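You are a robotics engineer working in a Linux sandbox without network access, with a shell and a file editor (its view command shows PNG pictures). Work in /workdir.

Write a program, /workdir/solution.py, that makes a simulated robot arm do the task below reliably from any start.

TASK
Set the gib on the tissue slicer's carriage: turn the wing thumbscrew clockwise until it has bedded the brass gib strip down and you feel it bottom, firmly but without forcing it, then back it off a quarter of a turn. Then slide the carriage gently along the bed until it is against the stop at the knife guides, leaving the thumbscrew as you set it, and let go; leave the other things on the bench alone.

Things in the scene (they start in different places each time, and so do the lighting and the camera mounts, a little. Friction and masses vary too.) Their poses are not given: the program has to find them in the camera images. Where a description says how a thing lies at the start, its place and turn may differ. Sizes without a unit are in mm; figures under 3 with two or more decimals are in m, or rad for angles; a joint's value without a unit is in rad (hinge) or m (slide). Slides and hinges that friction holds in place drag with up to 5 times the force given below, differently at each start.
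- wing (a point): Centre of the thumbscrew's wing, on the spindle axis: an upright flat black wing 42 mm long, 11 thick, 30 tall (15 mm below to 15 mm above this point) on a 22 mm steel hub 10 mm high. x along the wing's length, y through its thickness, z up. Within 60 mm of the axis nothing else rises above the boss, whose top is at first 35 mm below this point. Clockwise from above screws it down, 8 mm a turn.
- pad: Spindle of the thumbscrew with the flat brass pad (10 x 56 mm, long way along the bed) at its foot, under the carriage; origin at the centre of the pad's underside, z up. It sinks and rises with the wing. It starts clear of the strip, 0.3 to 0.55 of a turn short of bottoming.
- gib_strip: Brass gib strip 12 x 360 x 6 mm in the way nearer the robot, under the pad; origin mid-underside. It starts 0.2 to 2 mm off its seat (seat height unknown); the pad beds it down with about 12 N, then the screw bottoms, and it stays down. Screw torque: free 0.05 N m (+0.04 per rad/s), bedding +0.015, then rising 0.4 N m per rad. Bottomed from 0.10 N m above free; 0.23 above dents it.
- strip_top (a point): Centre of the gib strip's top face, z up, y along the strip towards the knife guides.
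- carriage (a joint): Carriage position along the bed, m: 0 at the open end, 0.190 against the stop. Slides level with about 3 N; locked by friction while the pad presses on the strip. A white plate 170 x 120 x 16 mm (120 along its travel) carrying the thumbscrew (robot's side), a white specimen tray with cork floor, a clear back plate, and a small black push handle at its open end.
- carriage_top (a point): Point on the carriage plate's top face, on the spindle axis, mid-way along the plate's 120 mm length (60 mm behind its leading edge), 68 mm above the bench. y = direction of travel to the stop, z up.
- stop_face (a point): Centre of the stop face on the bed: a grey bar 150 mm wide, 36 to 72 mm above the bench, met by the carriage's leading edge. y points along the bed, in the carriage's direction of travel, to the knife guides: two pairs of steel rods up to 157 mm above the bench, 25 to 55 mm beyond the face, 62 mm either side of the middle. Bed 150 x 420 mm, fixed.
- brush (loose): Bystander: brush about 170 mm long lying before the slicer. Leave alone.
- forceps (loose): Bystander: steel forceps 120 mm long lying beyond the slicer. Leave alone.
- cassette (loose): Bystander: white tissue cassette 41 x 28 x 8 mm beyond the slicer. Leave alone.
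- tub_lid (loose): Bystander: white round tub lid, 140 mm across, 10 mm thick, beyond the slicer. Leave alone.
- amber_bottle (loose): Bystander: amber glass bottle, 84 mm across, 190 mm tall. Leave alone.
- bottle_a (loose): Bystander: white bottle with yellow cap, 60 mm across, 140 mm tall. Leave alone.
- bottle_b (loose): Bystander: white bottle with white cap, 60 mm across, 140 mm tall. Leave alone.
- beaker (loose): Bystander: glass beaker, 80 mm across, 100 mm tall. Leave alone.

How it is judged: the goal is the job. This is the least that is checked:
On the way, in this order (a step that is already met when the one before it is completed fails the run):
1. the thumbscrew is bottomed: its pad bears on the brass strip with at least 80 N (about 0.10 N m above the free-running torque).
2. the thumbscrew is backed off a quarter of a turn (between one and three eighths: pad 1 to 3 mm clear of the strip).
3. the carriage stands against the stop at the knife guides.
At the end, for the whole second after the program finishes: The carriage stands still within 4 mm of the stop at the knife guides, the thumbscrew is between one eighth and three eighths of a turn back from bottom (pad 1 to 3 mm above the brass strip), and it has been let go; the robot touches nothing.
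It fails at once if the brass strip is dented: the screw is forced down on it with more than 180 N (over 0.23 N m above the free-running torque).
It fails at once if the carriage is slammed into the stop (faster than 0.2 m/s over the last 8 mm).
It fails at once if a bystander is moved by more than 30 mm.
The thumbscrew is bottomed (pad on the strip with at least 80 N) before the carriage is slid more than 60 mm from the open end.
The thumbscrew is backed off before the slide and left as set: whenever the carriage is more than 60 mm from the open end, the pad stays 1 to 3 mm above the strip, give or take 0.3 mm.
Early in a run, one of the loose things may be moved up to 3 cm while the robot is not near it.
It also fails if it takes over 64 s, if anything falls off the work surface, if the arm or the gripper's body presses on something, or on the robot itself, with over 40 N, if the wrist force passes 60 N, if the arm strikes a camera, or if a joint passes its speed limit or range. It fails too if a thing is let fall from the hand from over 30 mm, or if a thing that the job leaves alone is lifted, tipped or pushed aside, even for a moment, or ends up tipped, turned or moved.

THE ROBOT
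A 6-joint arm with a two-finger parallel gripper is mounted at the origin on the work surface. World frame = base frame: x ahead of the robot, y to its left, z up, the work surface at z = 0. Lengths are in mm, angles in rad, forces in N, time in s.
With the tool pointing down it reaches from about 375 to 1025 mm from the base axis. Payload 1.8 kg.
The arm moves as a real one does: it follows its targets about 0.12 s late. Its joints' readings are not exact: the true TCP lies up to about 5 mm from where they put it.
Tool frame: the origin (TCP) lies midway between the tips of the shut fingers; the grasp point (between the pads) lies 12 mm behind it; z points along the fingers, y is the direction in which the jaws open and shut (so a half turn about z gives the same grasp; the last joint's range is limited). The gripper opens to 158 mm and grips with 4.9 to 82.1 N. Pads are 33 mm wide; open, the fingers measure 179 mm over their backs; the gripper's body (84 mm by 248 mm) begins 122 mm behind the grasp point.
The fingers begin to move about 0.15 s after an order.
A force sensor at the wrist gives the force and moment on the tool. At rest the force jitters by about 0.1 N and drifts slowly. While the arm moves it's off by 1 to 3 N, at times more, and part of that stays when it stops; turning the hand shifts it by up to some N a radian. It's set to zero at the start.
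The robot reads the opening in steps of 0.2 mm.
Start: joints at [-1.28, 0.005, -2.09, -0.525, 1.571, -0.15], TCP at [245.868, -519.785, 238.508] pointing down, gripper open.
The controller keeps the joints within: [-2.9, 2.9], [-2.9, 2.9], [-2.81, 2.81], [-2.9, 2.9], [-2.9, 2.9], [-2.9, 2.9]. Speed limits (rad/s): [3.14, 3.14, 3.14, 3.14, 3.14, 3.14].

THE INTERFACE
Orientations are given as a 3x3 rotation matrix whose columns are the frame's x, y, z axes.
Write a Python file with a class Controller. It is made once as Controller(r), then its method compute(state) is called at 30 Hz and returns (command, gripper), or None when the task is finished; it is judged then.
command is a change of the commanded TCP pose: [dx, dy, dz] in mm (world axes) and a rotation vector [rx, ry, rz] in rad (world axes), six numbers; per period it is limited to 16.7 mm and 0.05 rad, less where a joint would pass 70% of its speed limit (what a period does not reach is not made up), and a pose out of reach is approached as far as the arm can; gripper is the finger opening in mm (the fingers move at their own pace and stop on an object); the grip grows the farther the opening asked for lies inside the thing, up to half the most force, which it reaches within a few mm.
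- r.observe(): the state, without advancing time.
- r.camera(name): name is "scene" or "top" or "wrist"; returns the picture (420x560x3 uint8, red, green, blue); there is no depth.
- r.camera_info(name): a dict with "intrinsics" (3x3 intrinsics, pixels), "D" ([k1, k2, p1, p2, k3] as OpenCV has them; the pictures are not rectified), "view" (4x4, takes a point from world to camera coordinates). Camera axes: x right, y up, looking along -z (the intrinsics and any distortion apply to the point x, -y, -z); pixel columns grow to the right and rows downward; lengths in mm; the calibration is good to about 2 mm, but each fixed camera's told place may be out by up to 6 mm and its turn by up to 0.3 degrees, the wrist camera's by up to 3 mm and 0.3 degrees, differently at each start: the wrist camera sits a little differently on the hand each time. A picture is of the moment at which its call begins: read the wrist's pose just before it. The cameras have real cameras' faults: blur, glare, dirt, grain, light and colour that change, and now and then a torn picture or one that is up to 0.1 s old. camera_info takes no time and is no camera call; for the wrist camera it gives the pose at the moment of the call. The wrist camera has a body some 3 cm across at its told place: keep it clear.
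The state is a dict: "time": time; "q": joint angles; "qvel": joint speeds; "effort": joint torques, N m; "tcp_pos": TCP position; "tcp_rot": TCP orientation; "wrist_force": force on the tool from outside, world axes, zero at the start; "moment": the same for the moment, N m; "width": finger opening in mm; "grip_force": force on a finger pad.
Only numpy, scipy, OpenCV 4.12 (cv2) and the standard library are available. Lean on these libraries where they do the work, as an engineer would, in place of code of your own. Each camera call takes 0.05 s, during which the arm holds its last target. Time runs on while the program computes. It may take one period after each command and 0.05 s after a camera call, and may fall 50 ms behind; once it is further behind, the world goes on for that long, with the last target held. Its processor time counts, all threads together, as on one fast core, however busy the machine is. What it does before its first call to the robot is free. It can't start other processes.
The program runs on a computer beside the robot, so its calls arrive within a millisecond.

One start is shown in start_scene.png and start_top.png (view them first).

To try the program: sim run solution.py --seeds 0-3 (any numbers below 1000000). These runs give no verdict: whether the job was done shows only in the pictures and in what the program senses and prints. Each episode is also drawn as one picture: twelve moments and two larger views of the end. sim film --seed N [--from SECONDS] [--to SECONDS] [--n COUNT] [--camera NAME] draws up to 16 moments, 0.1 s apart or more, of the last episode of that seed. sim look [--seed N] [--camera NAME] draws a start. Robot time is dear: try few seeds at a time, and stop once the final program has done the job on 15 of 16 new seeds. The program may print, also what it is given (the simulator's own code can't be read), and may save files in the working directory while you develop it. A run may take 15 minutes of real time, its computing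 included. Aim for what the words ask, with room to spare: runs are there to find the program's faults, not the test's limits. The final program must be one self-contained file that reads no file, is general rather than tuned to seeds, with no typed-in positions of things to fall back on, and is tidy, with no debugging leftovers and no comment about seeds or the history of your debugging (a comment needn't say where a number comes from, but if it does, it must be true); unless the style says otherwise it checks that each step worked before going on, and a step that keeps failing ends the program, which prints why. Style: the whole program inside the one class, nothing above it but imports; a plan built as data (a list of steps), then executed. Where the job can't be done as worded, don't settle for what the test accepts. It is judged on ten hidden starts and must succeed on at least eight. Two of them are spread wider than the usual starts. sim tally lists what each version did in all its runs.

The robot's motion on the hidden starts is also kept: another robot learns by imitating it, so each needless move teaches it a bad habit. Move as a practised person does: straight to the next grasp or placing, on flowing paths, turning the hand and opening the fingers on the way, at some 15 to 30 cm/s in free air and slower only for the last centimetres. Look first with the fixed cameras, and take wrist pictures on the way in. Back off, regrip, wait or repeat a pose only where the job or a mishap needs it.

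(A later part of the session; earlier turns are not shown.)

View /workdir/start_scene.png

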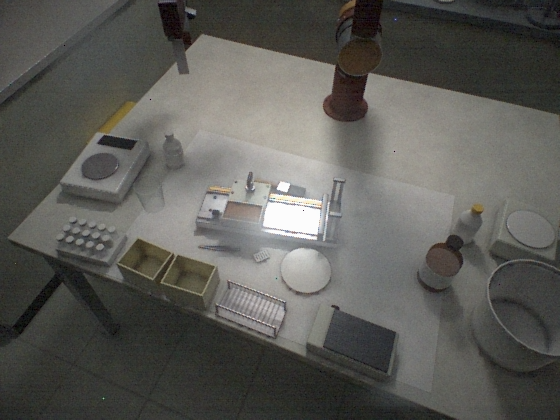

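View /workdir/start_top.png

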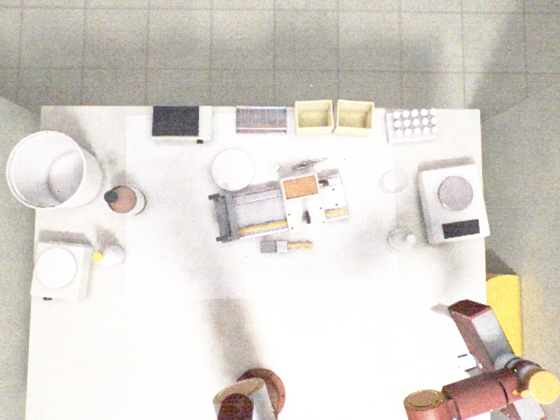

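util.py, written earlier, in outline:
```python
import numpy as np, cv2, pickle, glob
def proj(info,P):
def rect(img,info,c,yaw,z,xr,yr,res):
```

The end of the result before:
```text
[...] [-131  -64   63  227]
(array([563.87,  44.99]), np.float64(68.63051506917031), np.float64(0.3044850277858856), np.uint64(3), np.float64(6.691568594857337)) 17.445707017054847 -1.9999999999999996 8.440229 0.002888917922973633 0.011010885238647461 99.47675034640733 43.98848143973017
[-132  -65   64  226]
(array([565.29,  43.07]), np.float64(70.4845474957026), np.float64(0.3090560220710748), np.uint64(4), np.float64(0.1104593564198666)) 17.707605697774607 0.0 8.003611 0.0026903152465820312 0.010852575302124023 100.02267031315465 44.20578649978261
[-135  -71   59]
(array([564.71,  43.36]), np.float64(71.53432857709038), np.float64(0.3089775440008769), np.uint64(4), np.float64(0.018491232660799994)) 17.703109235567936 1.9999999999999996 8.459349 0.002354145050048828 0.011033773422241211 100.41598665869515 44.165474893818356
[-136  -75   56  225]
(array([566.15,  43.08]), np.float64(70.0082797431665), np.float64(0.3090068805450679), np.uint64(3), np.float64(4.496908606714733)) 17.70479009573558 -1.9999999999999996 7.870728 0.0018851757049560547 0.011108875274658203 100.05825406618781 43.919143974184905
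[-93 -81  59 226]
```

```bash
cd /workdir; cat > exp1.py <<'E'
import sys,pickle,time
import numpy as np
exec(open('/workdir/vis.py').read())
class Controller(V):
    def __init__(s,r):
        cv2.setNumThreads(1); s.r=r; s.g=s.run(); s.log=[]; s.pics=[]; s.w=158; s.ph=0
    def compute(s,st):
        s.st=st; out=next(s.g,None)
        s.log.append(dict(st,cmd=np.r_[s.p,s.psi],ph=s.ph))
        if out is None: pickle.dump((s.log,s.pics,s.axis,s.yaw),open('D/e1.pkl','wb'))
        return out
    def to(s,p,psi):
        d=np.array(p)-s.p; d*=min(1,16.5/(np.linalg.norm(d)+1e-9)); a=np.clip(psi-s.psi,-.0495,.0495)
        s.p=s.p+d; s.psi+=a; return np.r_[d,0,0,a],s.w
    def pic(s,n):
        st=s.r.observe(); info=s.r.camera_info(n); img=s.r.camera(n); s.pics.append((n,st,info,img)); return s.shot(img,info)
    def head(s):
        R=s.st['tcp_rot']; a=np.arctan2(R[1,0],R[0,0]); return s.psi+(a-s.psi+np.pi)%(2*np.pi)-np.pi
    def run(s):
        s.p=np.array([245.868,-519.785,238.508]); s.psi=-1.13
        sh=s.pic('top')
        c0,p,y=s.match_carriage(sh,np.array([600.,0]),np.radians(np.arange(-60,61,8)),360,6.)
        c,s.axis,s.yaw=s.match_carriage(sh,p,y+np.radians(np.arange(-6,6.1,1.5)),20,2.)
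        b=s.stop_gap(sh,s.axis,s.yaw); print(s.axis,s.yaw,np.where(np.diff((b>0.06)*1))[0]-190)
        gap=np.where(b>0.06)[0].max()-190-60
        yield s.to(s.p,s.psi)
        p0,psi0,t0=s.p.copy(),s.psi,s.st['time']; T=3.; sm=lambda u:(lambda v:v*v*(3-2*v))(np.clip(u,0,1))
        z=70; goal=np.r_[s.axis,107,s.yaw+np.pi/2]; s.w=64; nxt=1.6
        while True:
            t=s.st['time']-t0
            goal+=.25*(np.r_[s.axis,z+37,s.yaw+np.pi/2]-goal)
            u=sm(t/T); v=sm((t-T+.8)/1.7)
            yield s.to(np.r_[p0[:2]+(goal[:2]-p0[:2])*u,p0[2]+(goal[2]-p0[2])*v],psi0+(goal[3]-psi0)*u)
            if t>nxt and t<T+.6:
                nxt=t+.3; f=s.fit_screws(s.pic('wrist'),s.axis,s.yaw); print('%.2f'%t,s.st['tcp_pos'].round(),f and (f[0].round(1),round(f[1],1),round(f[2],3),f[3],round(f[4],2)))
                if f and t>2.4: s.axis,z,s.yaw=f[:3]
            if t>T+1.2: break
        s.ph=1; s.w=34
        for i in range(30): yield s.to(s.p,s.psi)
        s.ph=2; H=[]; w=0
        while True:
            a=-s.head(); H.append((a,s.st['moment'][2])); h=np.array(H)
            m=(h[:,0]>a-.8)&(h[:,0]<a-.4)
            if a-h[0,0]>1.2 and h[-2:,1].mean()-np.median(h[m,1])>.10: break
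            if s.st['q'][5]>2.75: print('limit'); break
            w=min(w+.1,.8); yield s.to(s.p-[0,0,w/30*1.273],s.psi-w/30)
        s.ph=3
        for i in range(20): yield s.to(s.p,s.psi)
        s.ph=4; p0,psi0=s.p.copy(),s.psi
        for i in range(66): u=sm(i/65); yield s.to(p0+[0,0,1.95*1.273*u],psi0+1.95*u)
        s.ph=5; d=np.array([-np.sin(s.yaw),np.cos(s.yaw),0]); p0=s.p.copy(); x=0; v=0; F=[]
        while True:
            v=min(v+12,120,max(20,np.sqrt(max(0,2*250*(gap-12-x))))); x+=v/30
            f=-s.st['wrist_force']@d; F.append(f)
            if x>gap-15 and f>np.median(F[-25:-5])+10 or x>gap+25: break
            yield s.to(p0+d*x,s.psi)
        print('gap',gap,x); s.ph=6
        for i in range(15): yield s.to(s.p,s.psi)
        s.w=66; s.ph=7
        for i in range(20): yield s.to(s.p,s.psi)
        p0=s.p.copy()
        for i in range(30): yield s.to(p0+[0,0,60*sm(i/24)],s.psi)
        s.pic('wrist')
E
sim run exp1.py --seeds 2
cat > pl.py <<'E'
from util import *
import sys
log,pics,axis,yaw=pickle.load(open(sys.argv[1],'rb'))[:4]
log=[l for l in log if l['time']>float(sys.argv[2])]
g=lambda k:np.array([s[k] for s in log])
R=g('tcp_rot'); B=np.array([[np.cos(yaw),-np.sin(yaw),0],[np.sin(yaw),np.cos(yaw),0],[0,0,1]])
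h=np.unwrap(np.arctan2(R[:,1,0],R[:,0,0])); c=g('cmd'); h+=np.round((c[0,3]-h[0])/2/np.pi)*2*np.pi
plot(g('time'),[('F across,along,z',g('wrist_force')@B),('Mxy',(g('moment')@B)[:,:2]),('Mz',g('moment')[:,2]),('head,cmd',np.c_[h,c[:,3]]),('read-cmd',np.clip((g('tcp_pos')-c[:,:3])@B,-8,8)),('pos-axis',np.clip((g('tcp_pos')-[*axis,107])@B,-8,8)),('tilt',(R[:,:,2]@B)[:,:2]),('width,grip',np.c_[np.minimum(70,g('width')),g('grip_force')])])
E
python3 pl.py D/e1.pkl 3
```

View /tmp/p.png

```text
seed 2: stopped at 11.26 s: the force at the wrist passed 60 N (11.26 s)
  peaks (forces smoothed over 0.04 s; joint_speed as a share of its limit): {'wrist_N': 60.19, 'joint_speed': 0.4}
  printed:
    [ 453.87830665 -108.46551861] -0.296705972839036 [-118  -64   60  237]
    1.63 [ 353. -314.  242.] (array([436.5, -90.8]), np.float64(58.6), np.float64(-0.22), np.uint64(4), np.float64(0.57))
    1.95 [ 385. -251.  242.] (array([ 444.2, -106.5]), np.float64(65.9), np.float64(-0.252), np.uint64(4), np.float64(0.17))
    2.27 [ 415. -193.  242.] (array([ 448.8, -115.8]), np.float64(68.8), np.float64(-0.297), np.uint64(4), np.float64(0.05))
    2.58 [ 437. -145.  234.] (array([ 449.5, -115.4]), np.float64(69.0), np.float64(-0.295), np.uint64(4), np.float64(0.11))
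    2.90 [ 448. -121.  206.] (array([ 449.8, -115.2]), np.float64(68.4), np.float64(-0.295), np.uint64(4), np.float64(0.11))
    3.22 [ 450. -116.  169.] (array([ 449.1, -114. ]), np.float64(63.4), np.float64(-0.295), np.uint64(4), np.float64(0.16))
    3.53 [ 450. -115.  131.] (array([ 449.8, -114.7]), np.float64(69.1), np.float64(-0.295), np.uint64(4), np.float64(0.06))
seed 2 drawn, picture: /workdir/pics/film_4_2.png
1 run
Traceback (most recent call last):
  File "/workdir/pl.py", line 3, in <module>
    log,pics,axis,yaw=pickle.load(open(sys.argv[1],'rb'))[:4]
                                  ~~~~^^^^^^^^^^^^^^^^^^
FileNotFoundError: [Errno 2] No such file or directory: 'D/e1.pkl'
```

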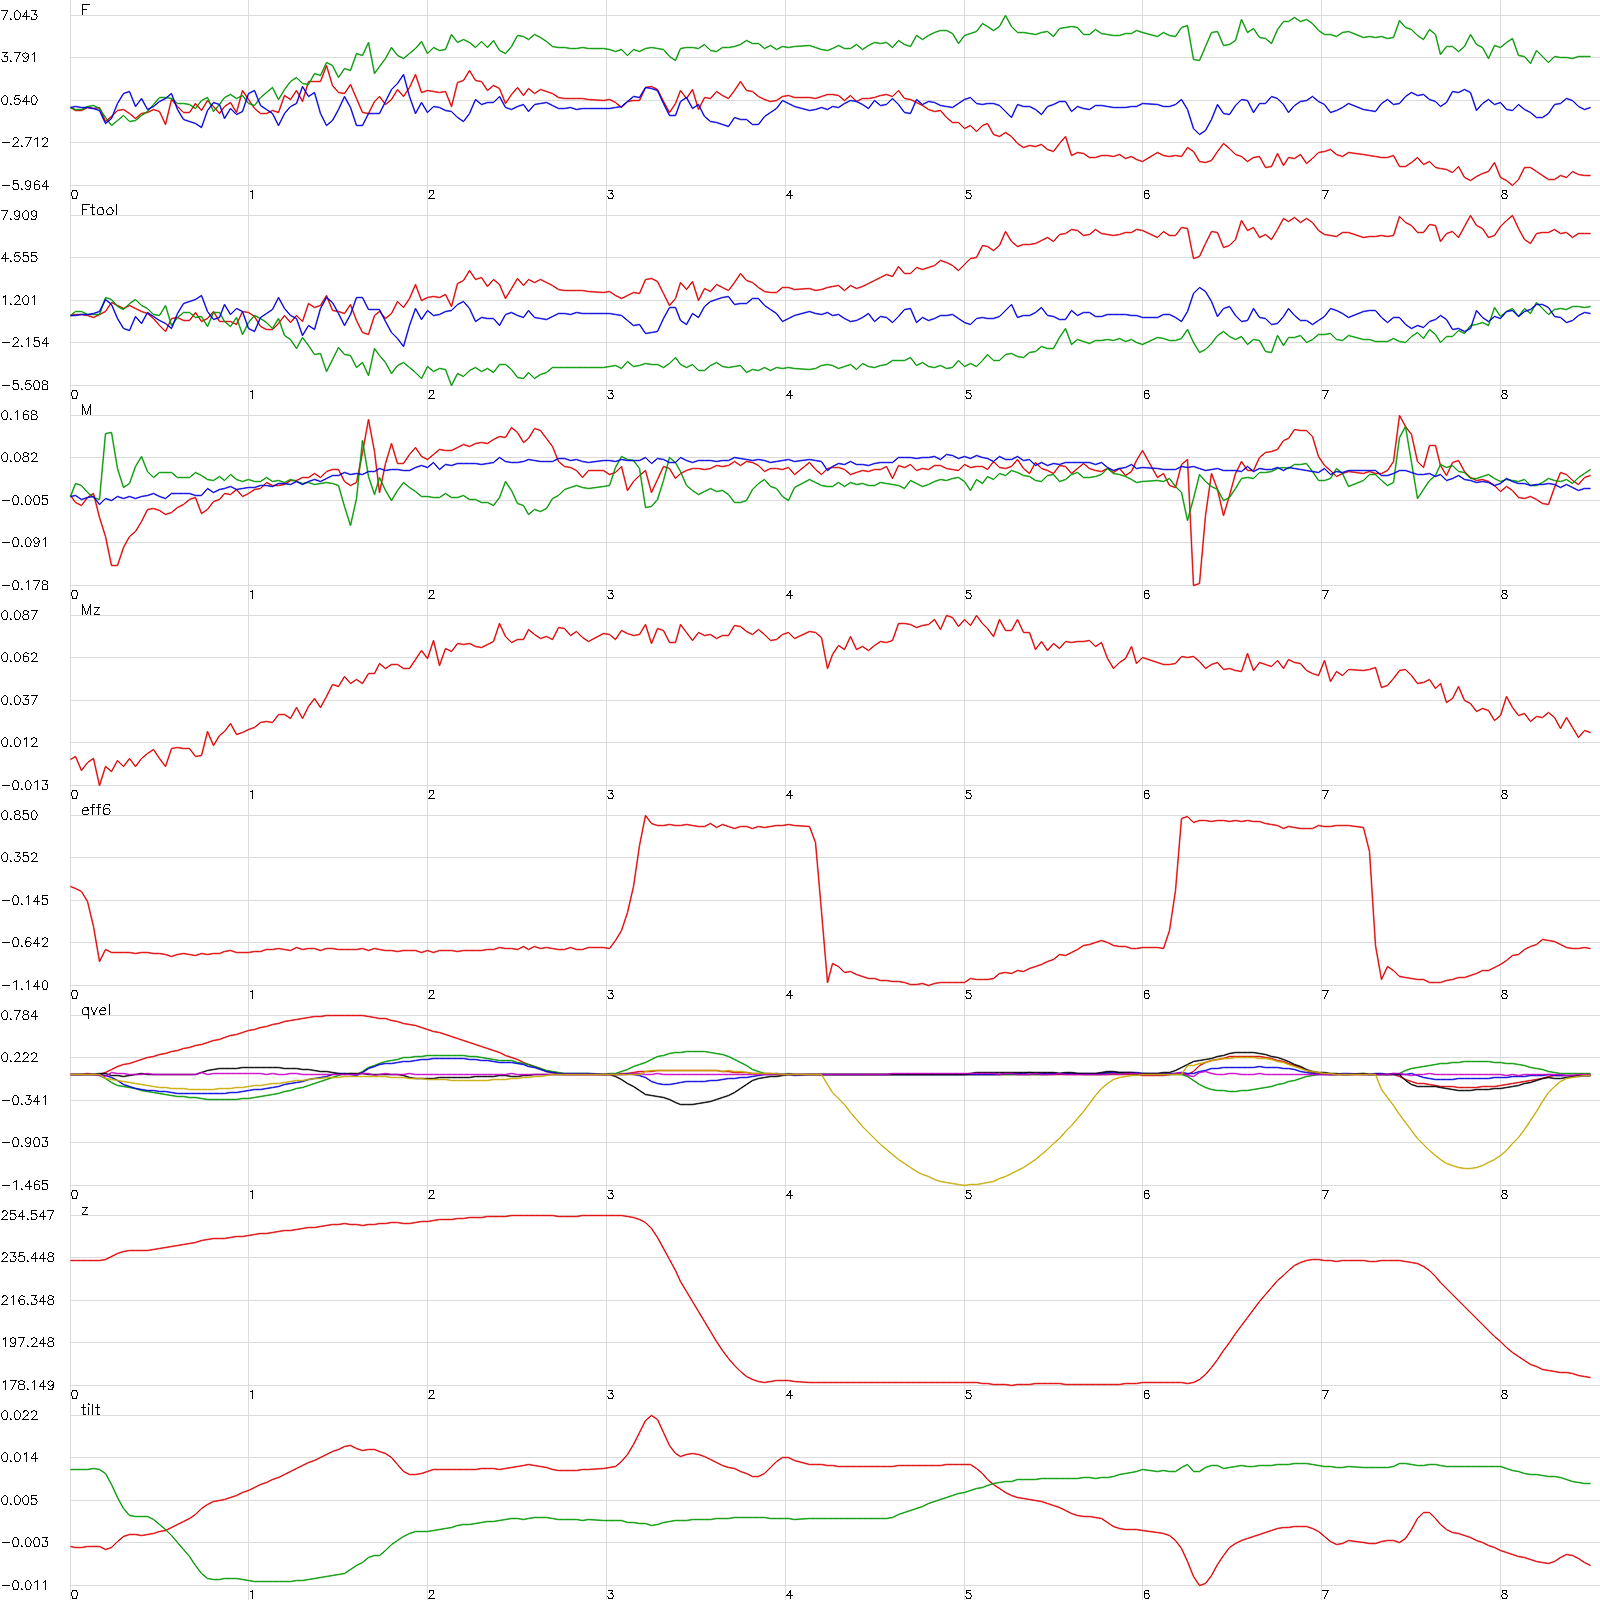

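View /workdir/pics/film_4_2.png

```bash
cd /workdir; sim film --seed 2 --from 4 --to 11.2 --n 16 --camera wrist
```

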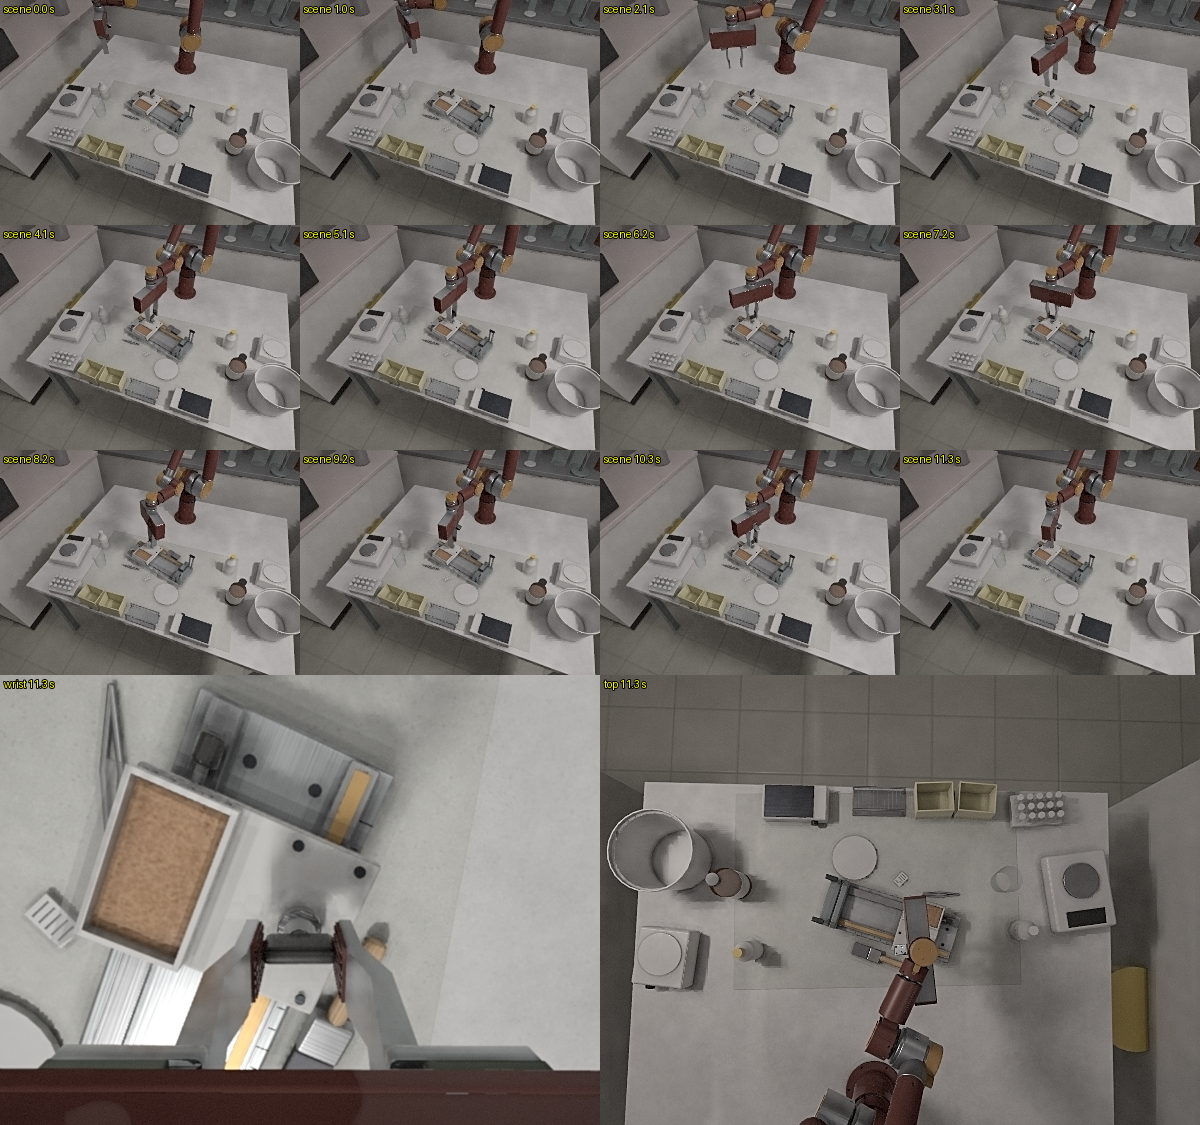

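```text
picture: /workdir/pics/part_0_2.png
```

View /workdir/pics/part_0_2.png

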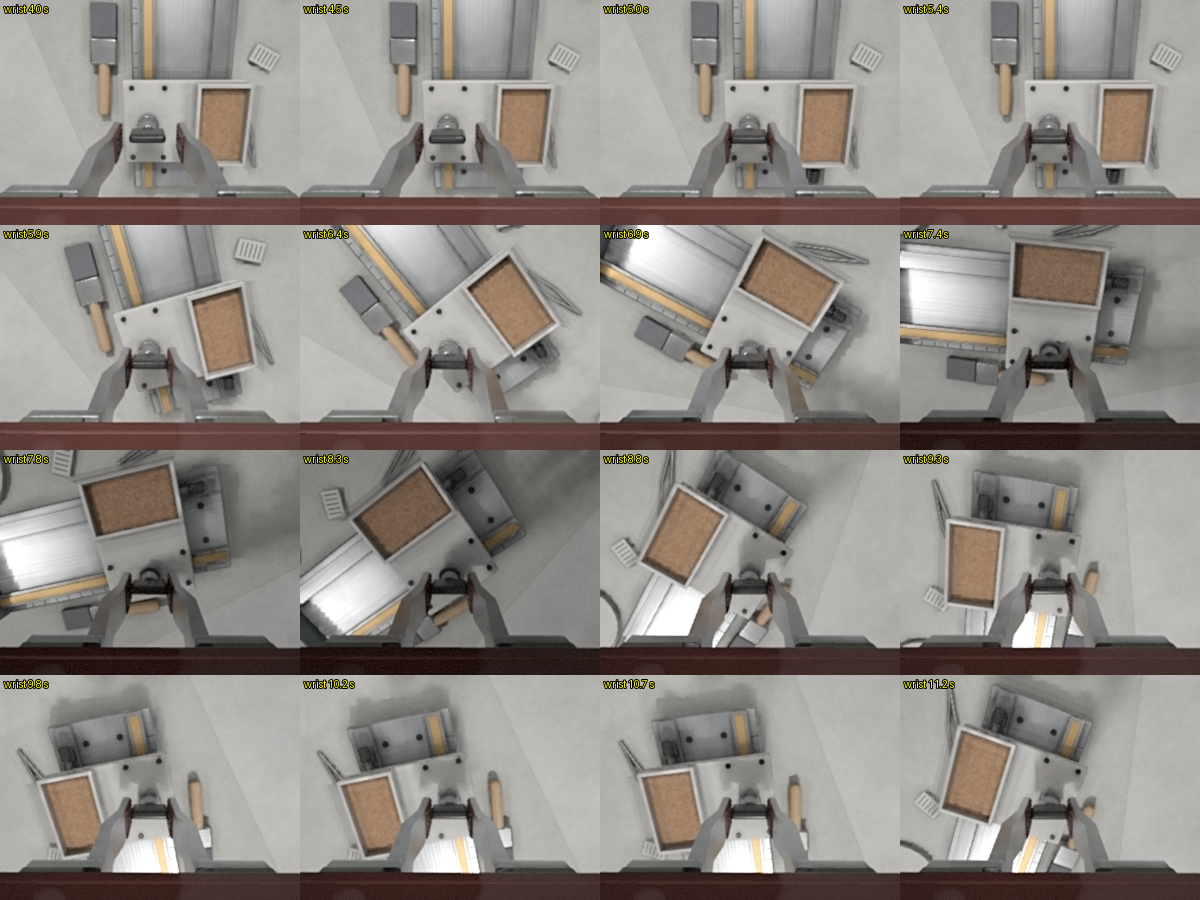

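```bash
cd /workdir; sed -i "s/s.st=st; out=next(s.g,None)/s.st=st; out=next(s.g,None) if np.linalg.norm(st['wrist_force'])<50 else None/" exp1.py; sim run exp1.py --seeds 2 | head -3; python3 pl.py D/e1.pkl 3
```

View /tmp/p.png

```text
seed 2: ran (8.13 s)
  peaks (forces smoothed over 0.04 s; joint_speed as a share of its limit): {'wrist_N': 51.39, 'joint_speed': 0.29}
  printed:
```

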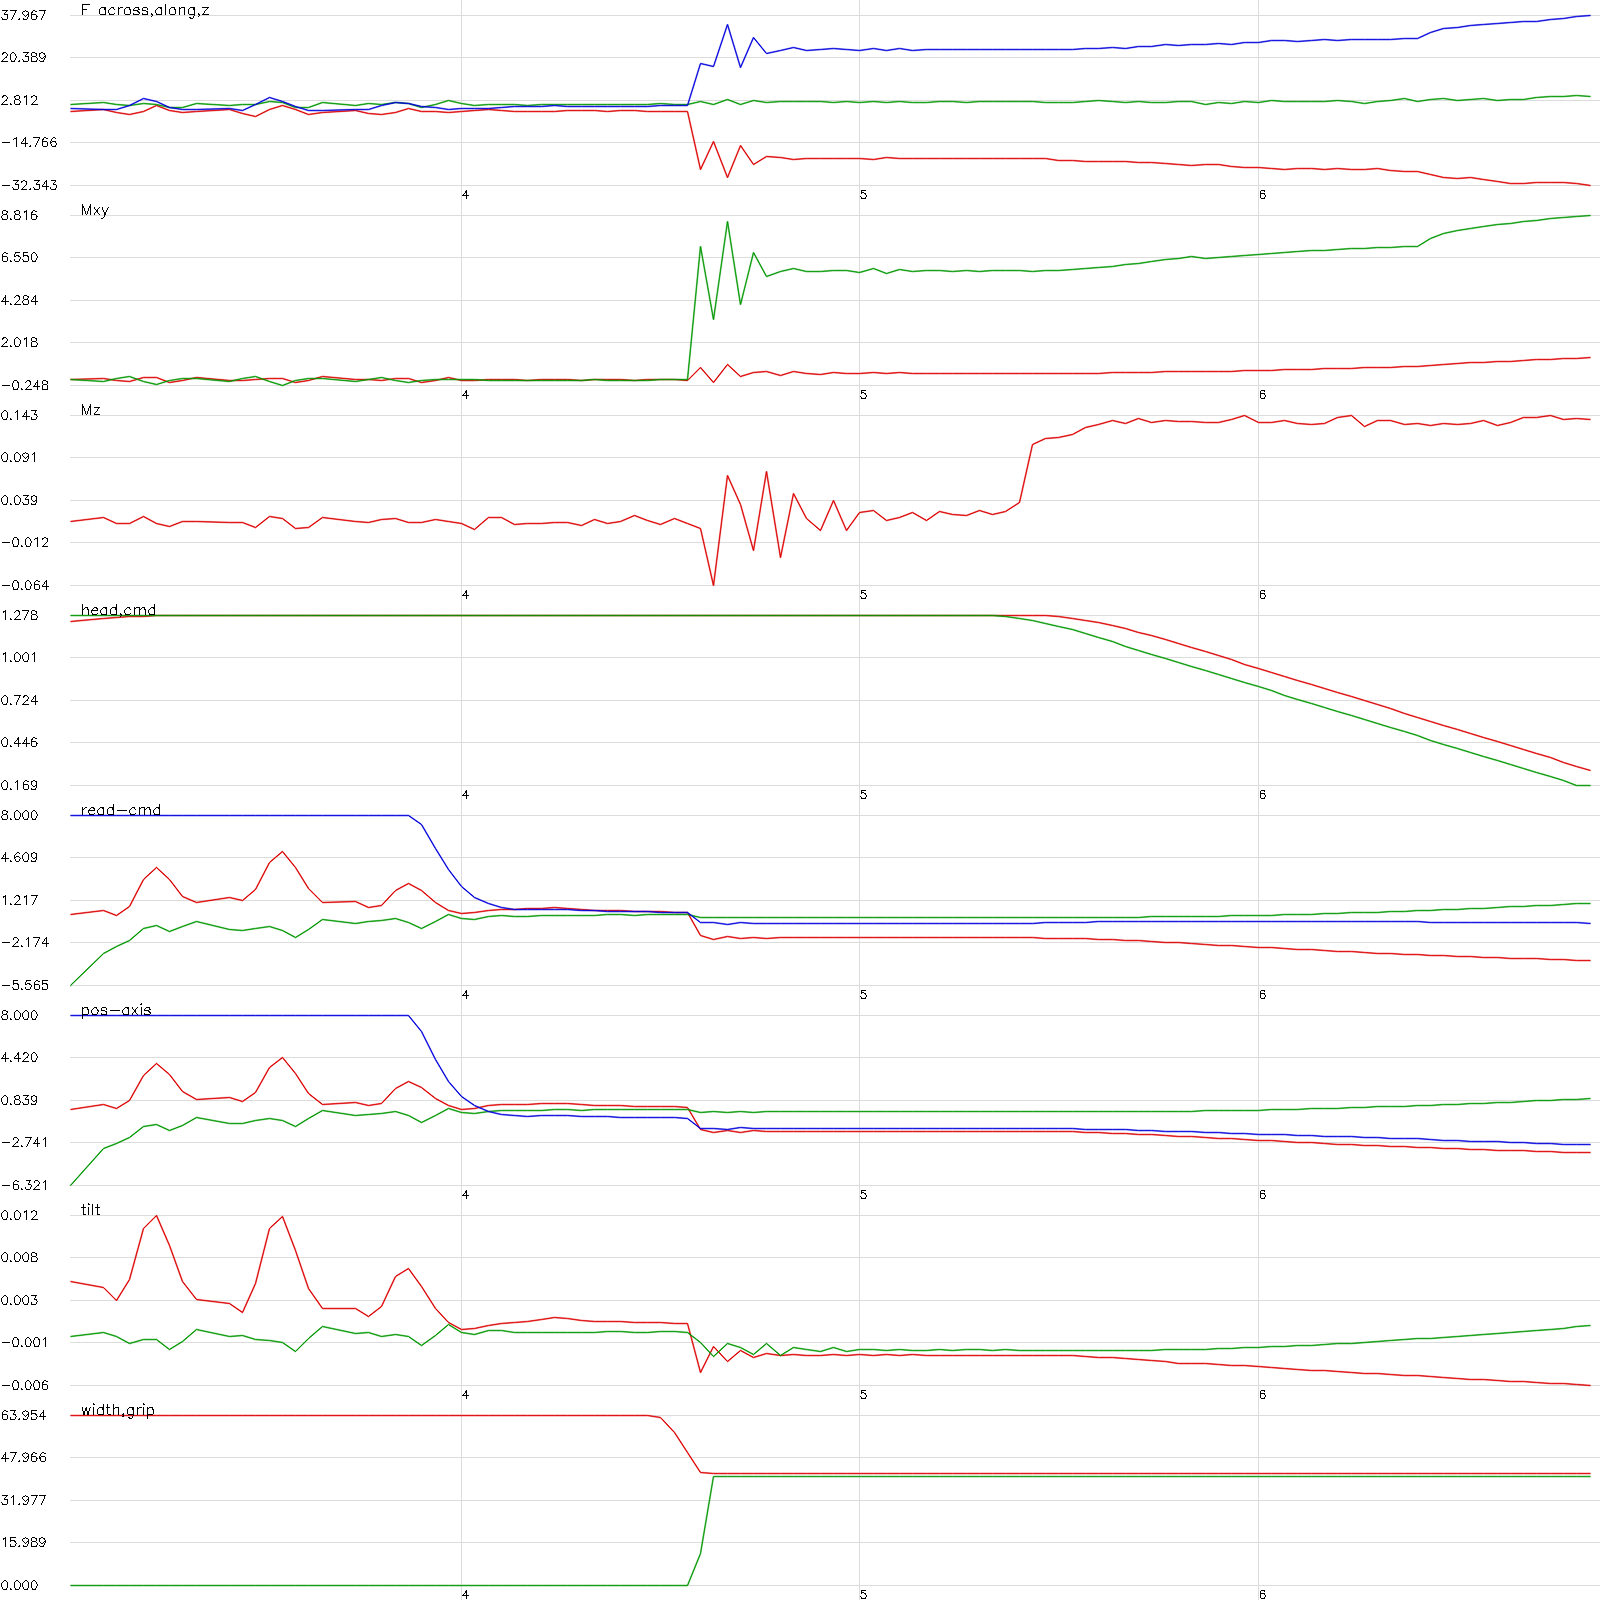

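```bash
cd /workdir; python3 -c "
from util import *
np.set_printoptions(precision=4,suppress=True,linewidth=220)
log,pics,axis,yaw=pickle.load(open('D/e1.pkl','rb'))
g=lambda k:np.array([s[k] for s in log]); t=g('time')
m=lambda k,a,b:g(k)[(t>a)&(t<b)].mean(0)
for a,b in((5,5.3),(5.9,6),(6.3,6.4),(6.7,6.85)):
  print(a)
  for k in('q','effort','tcp_pos','wrist_force','moment'): print(' ',k,m(k,a,b)-m(k,4.4,4.55))
print(m('q',4.4,4.55),m('tcp_pos',4.4,4.55))
# Jacobian fit -> geometry
log1,_=pickle.load(open('D/p1.pkl','rb')); L=log1+log
q=np.array([s['q'] for s in L]);P=np.array([s['tcp_pos'] for s in L]);R=np.array([s['tcp_rot'] for s in L])
r=P[:,0]*np.cos(q[:,0])+P[:,1]*np.sin(q[:,0]); l=-P[:,0]*np.sin(q[:,0])+P[:,1]*np.cos(q[:,0])
print('lat',l.mean(),l.std())
for s3 in(1,-1):
 for s4 in (1,-1):
  a=q[:,1];b=a+s3*q[:,2];c=b+s4*q[:,3]
  A=np.vstack([np.c_[np.sin(a),np.sin(b),np.sin(c),np.cos(c),0*a],np.c_[np.cos(a),np.cos(b),np.cos(c),-np.sin(c),1+0*a]]);y=np.r_[r,P[:,2]]
  x=np.linalg.lstsq(A,y,rcond=None)[0];print(s3,s4,x,np.abs(A@x-y).max(),c.mean())
im=[p[3] for p in pics[1:]];im+=[im[0]*0]*(9-len(im))
cv2.imwrite('/tmp/z.png',np.vstack([np.hstack(im[i:i+3]) for i in (0,3,6)])[...,::-1])
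"
```

View /tmp/z.png

```text
5
  q [ 0.0005 -0.0014 -0.0026  0.0018 -0.0024  0.0004]
  effort [-0.4586  0.4678  2.7323  0.1139 -0.0046 -0.0969]
  tcp_pos [-2.0655  0.4105 -0.9233]
  wrist_force [-18.5017   6.5583  23.2995]
  moment [2.0309 5.4722 0.005 ]
5.9
  q [ 0.0005 -0.0015 -0.0035  0.0022 -0.0023  0.3064]
  effort [-0.4621  6.1084  3.1881 -0.9093 -0.0064  0.2762]
  tcp_pos [-2.658   0.7268 -1.3277]
  wrist_force [-21.9461   7.3754  25.8756]
  moment [2.3735 6.1727 0.124 ]
6.3
  q [ 0.0006 -0.0016 -0.0044  0.0025 -0.0016  0.6263]
  effort [-0.4516 10.935   3.7626 -1.9085  0.0026  0.2582]
  tcp_pos [-3.1571  1.2385 -1.7449]
  wrist_force [-23.1087   9.009   27.6711]
  moment [2.7178 6.5835 0.1179]
6.7
  q [ 0.0009 -0.0011 -0.0051  0.0026 -0.0004  0.973 ]
  effort [-0.4719 11.3967  3.9295 -2.9816  0.0076  0.2449]
  tcp_pos [-3.4436  1.9282 -2.2498]
  wrist_force [-27.6991  11.7561  36.5954]
  moment [3.6271 7.9929 0.1235]
[-0.4363  0.0229 -2.4985 -0.9514  1.5707 -1.7138] [ 450.0942 -114.7589  106.3526]
lat 87.13813962200099 1.4504465453827726
1 1 [ -739.332  -1224.3394   306.5854   393.0342   333.5921] 158.44189572649222 -2.982483432728258
1 -1 [-5609.2106   -36.9936  -485.3873  2920.3055  2856.0416] 112.04200249947317 -1.6712868899086457
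-1 1 [451.745  423.0439 199.9472 305.3033 304.1155] 0.019067390554596386 1.566956180657177
-1 -1 [ 482.6101  945.6427 -192.5912  174.8886  149.8316] 11.635275332960816 2.878152723476789
```

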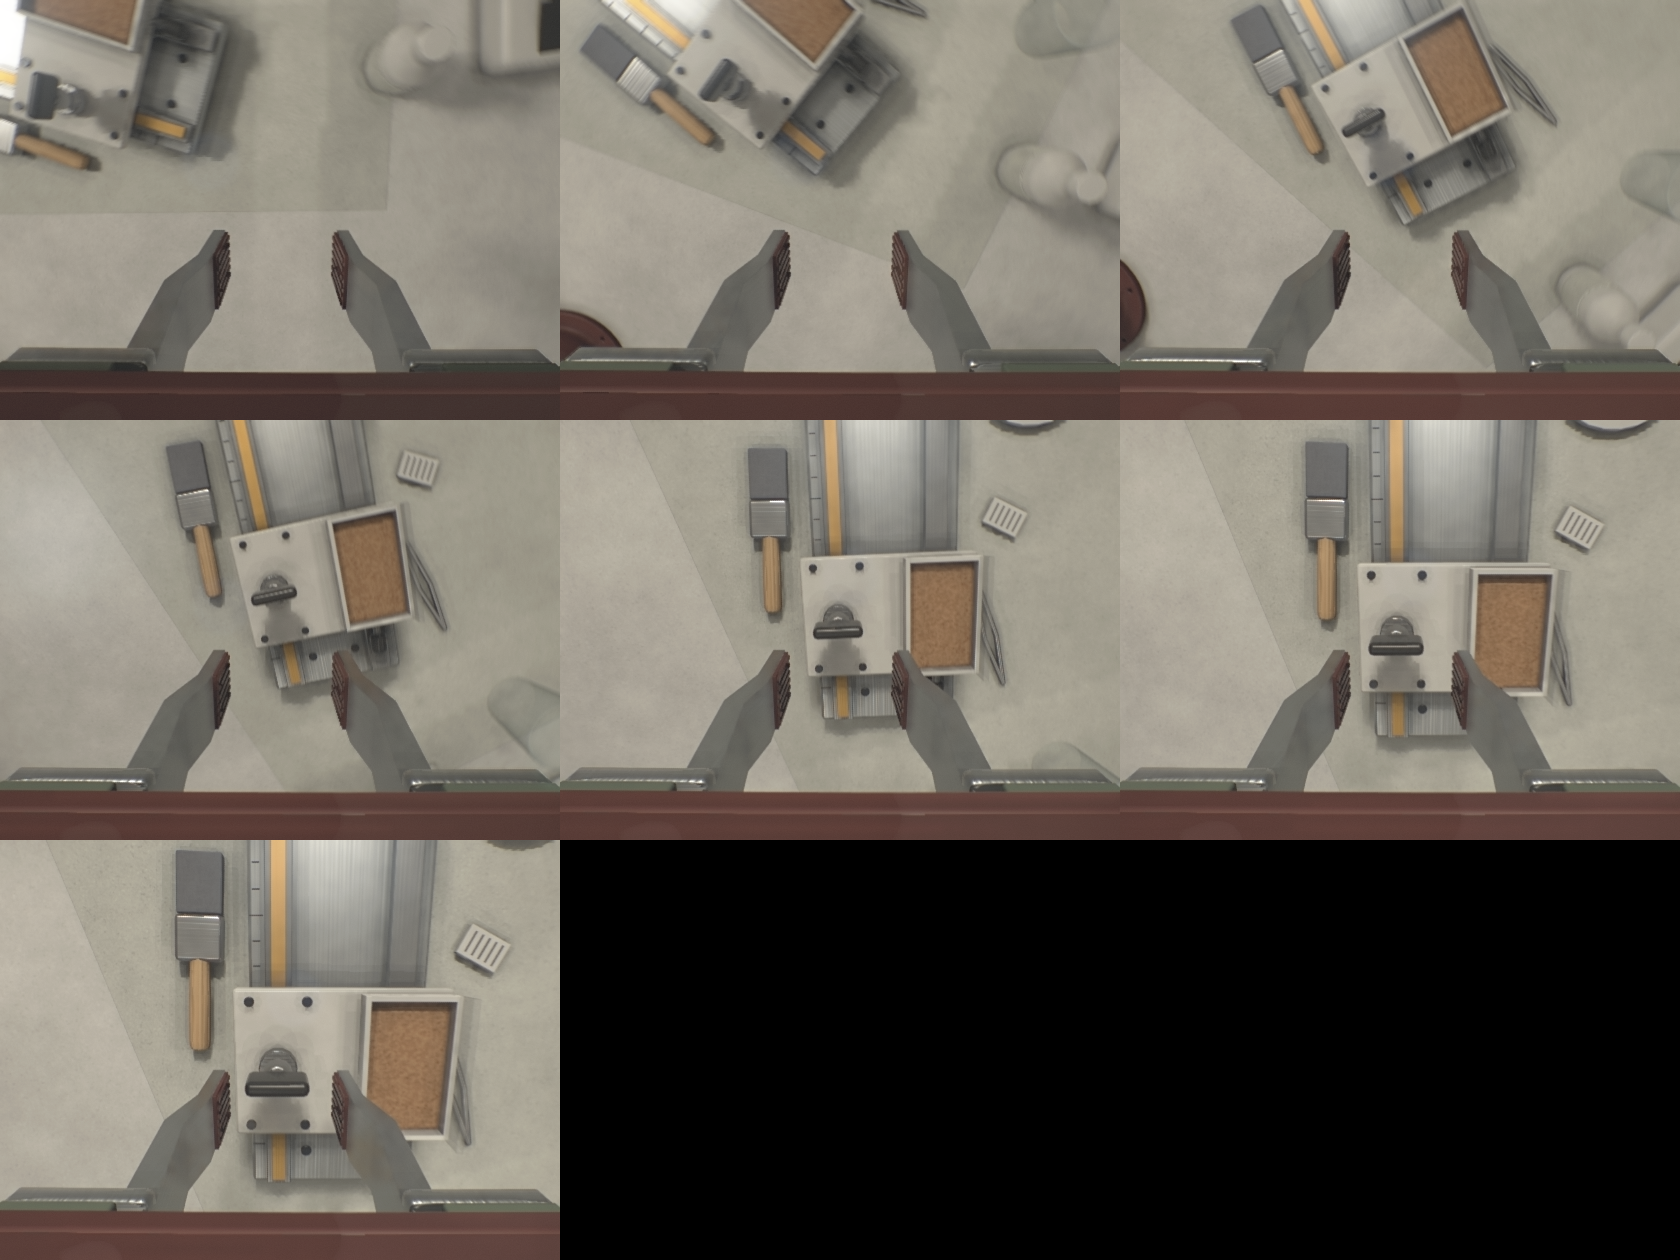

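```bash
cd /workdir; for s in $(seq 0 39); do p=$(sim look --seed $s --camera wrist | awk '{print $2}'); mv $p L/wrist_$s.png; done
python3 -c "
from util import *
log,pics,axis,yaw=pickle.load(open('D/e1.pkl','rb'))
log1,pics1=pickle.load(open('D/p1.pkl','rb'))
a=[pics[2][3][215:325,195:365],pics[7][3][215:325,195:365],pics1[0][2][215:325,195:365]]
a=cv2.resize(np.hstack(a),(1800,388),interpolation=cv2.INTER_CUBIC)[...,::-1]
b=[cv2.imread(f'L/wrist_{s}.png') for s in range(12)]
b=[np.hstack([i[215:325,100:175],i[215:325,385:460]]) for i in b]
b=cv2.resize(np.vstack([np.hstack(b[i:i+4]) for i in (0,4,8)]),None,fx=3,fy=3,interpolation=cv2.INTER_CUBIC)
cv2.imwrite('/tmp/z.png',np.vstack([a,b]))
st,info=pics[7][1:3]; C=np.linalg.inv(info['view']); R=st['tcp_rot']; print(R.T@(C[:3,3]-st['tcp_pos']),R.T@C[:3,:3],st['width'])
for y in(-32,32): print(proj(info,st['tcp_pos']+np.array([[0,y,0],[10,y,0],[-10,y,0],[16,y,-30],[-16,y,-30]])@R.T).round(1).tolist())
"
```

View /tmp/z.png

```text
[  80.67114546    2.11651734 -227.17802941] [[-1.43620873e-03  9.72779329e-01  2.31728968e-01]
 [ 9.99998042e-01  1.71256722e-03 -9.91434421e-04]
 [-1.36129835e-03  2.31727090e-01 -9.72779884e-01]] 63.95399999999999
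[[227.1, 251.9], [226.6, 236.8], [227.7, 266.8], [218.5, 242.6], [220.9, 296.6]]
[[328.7, 251.8], [329.2, 236.6], [328.3, 266.6], [336.3, 242.4], [334.3, 296.4]]
```

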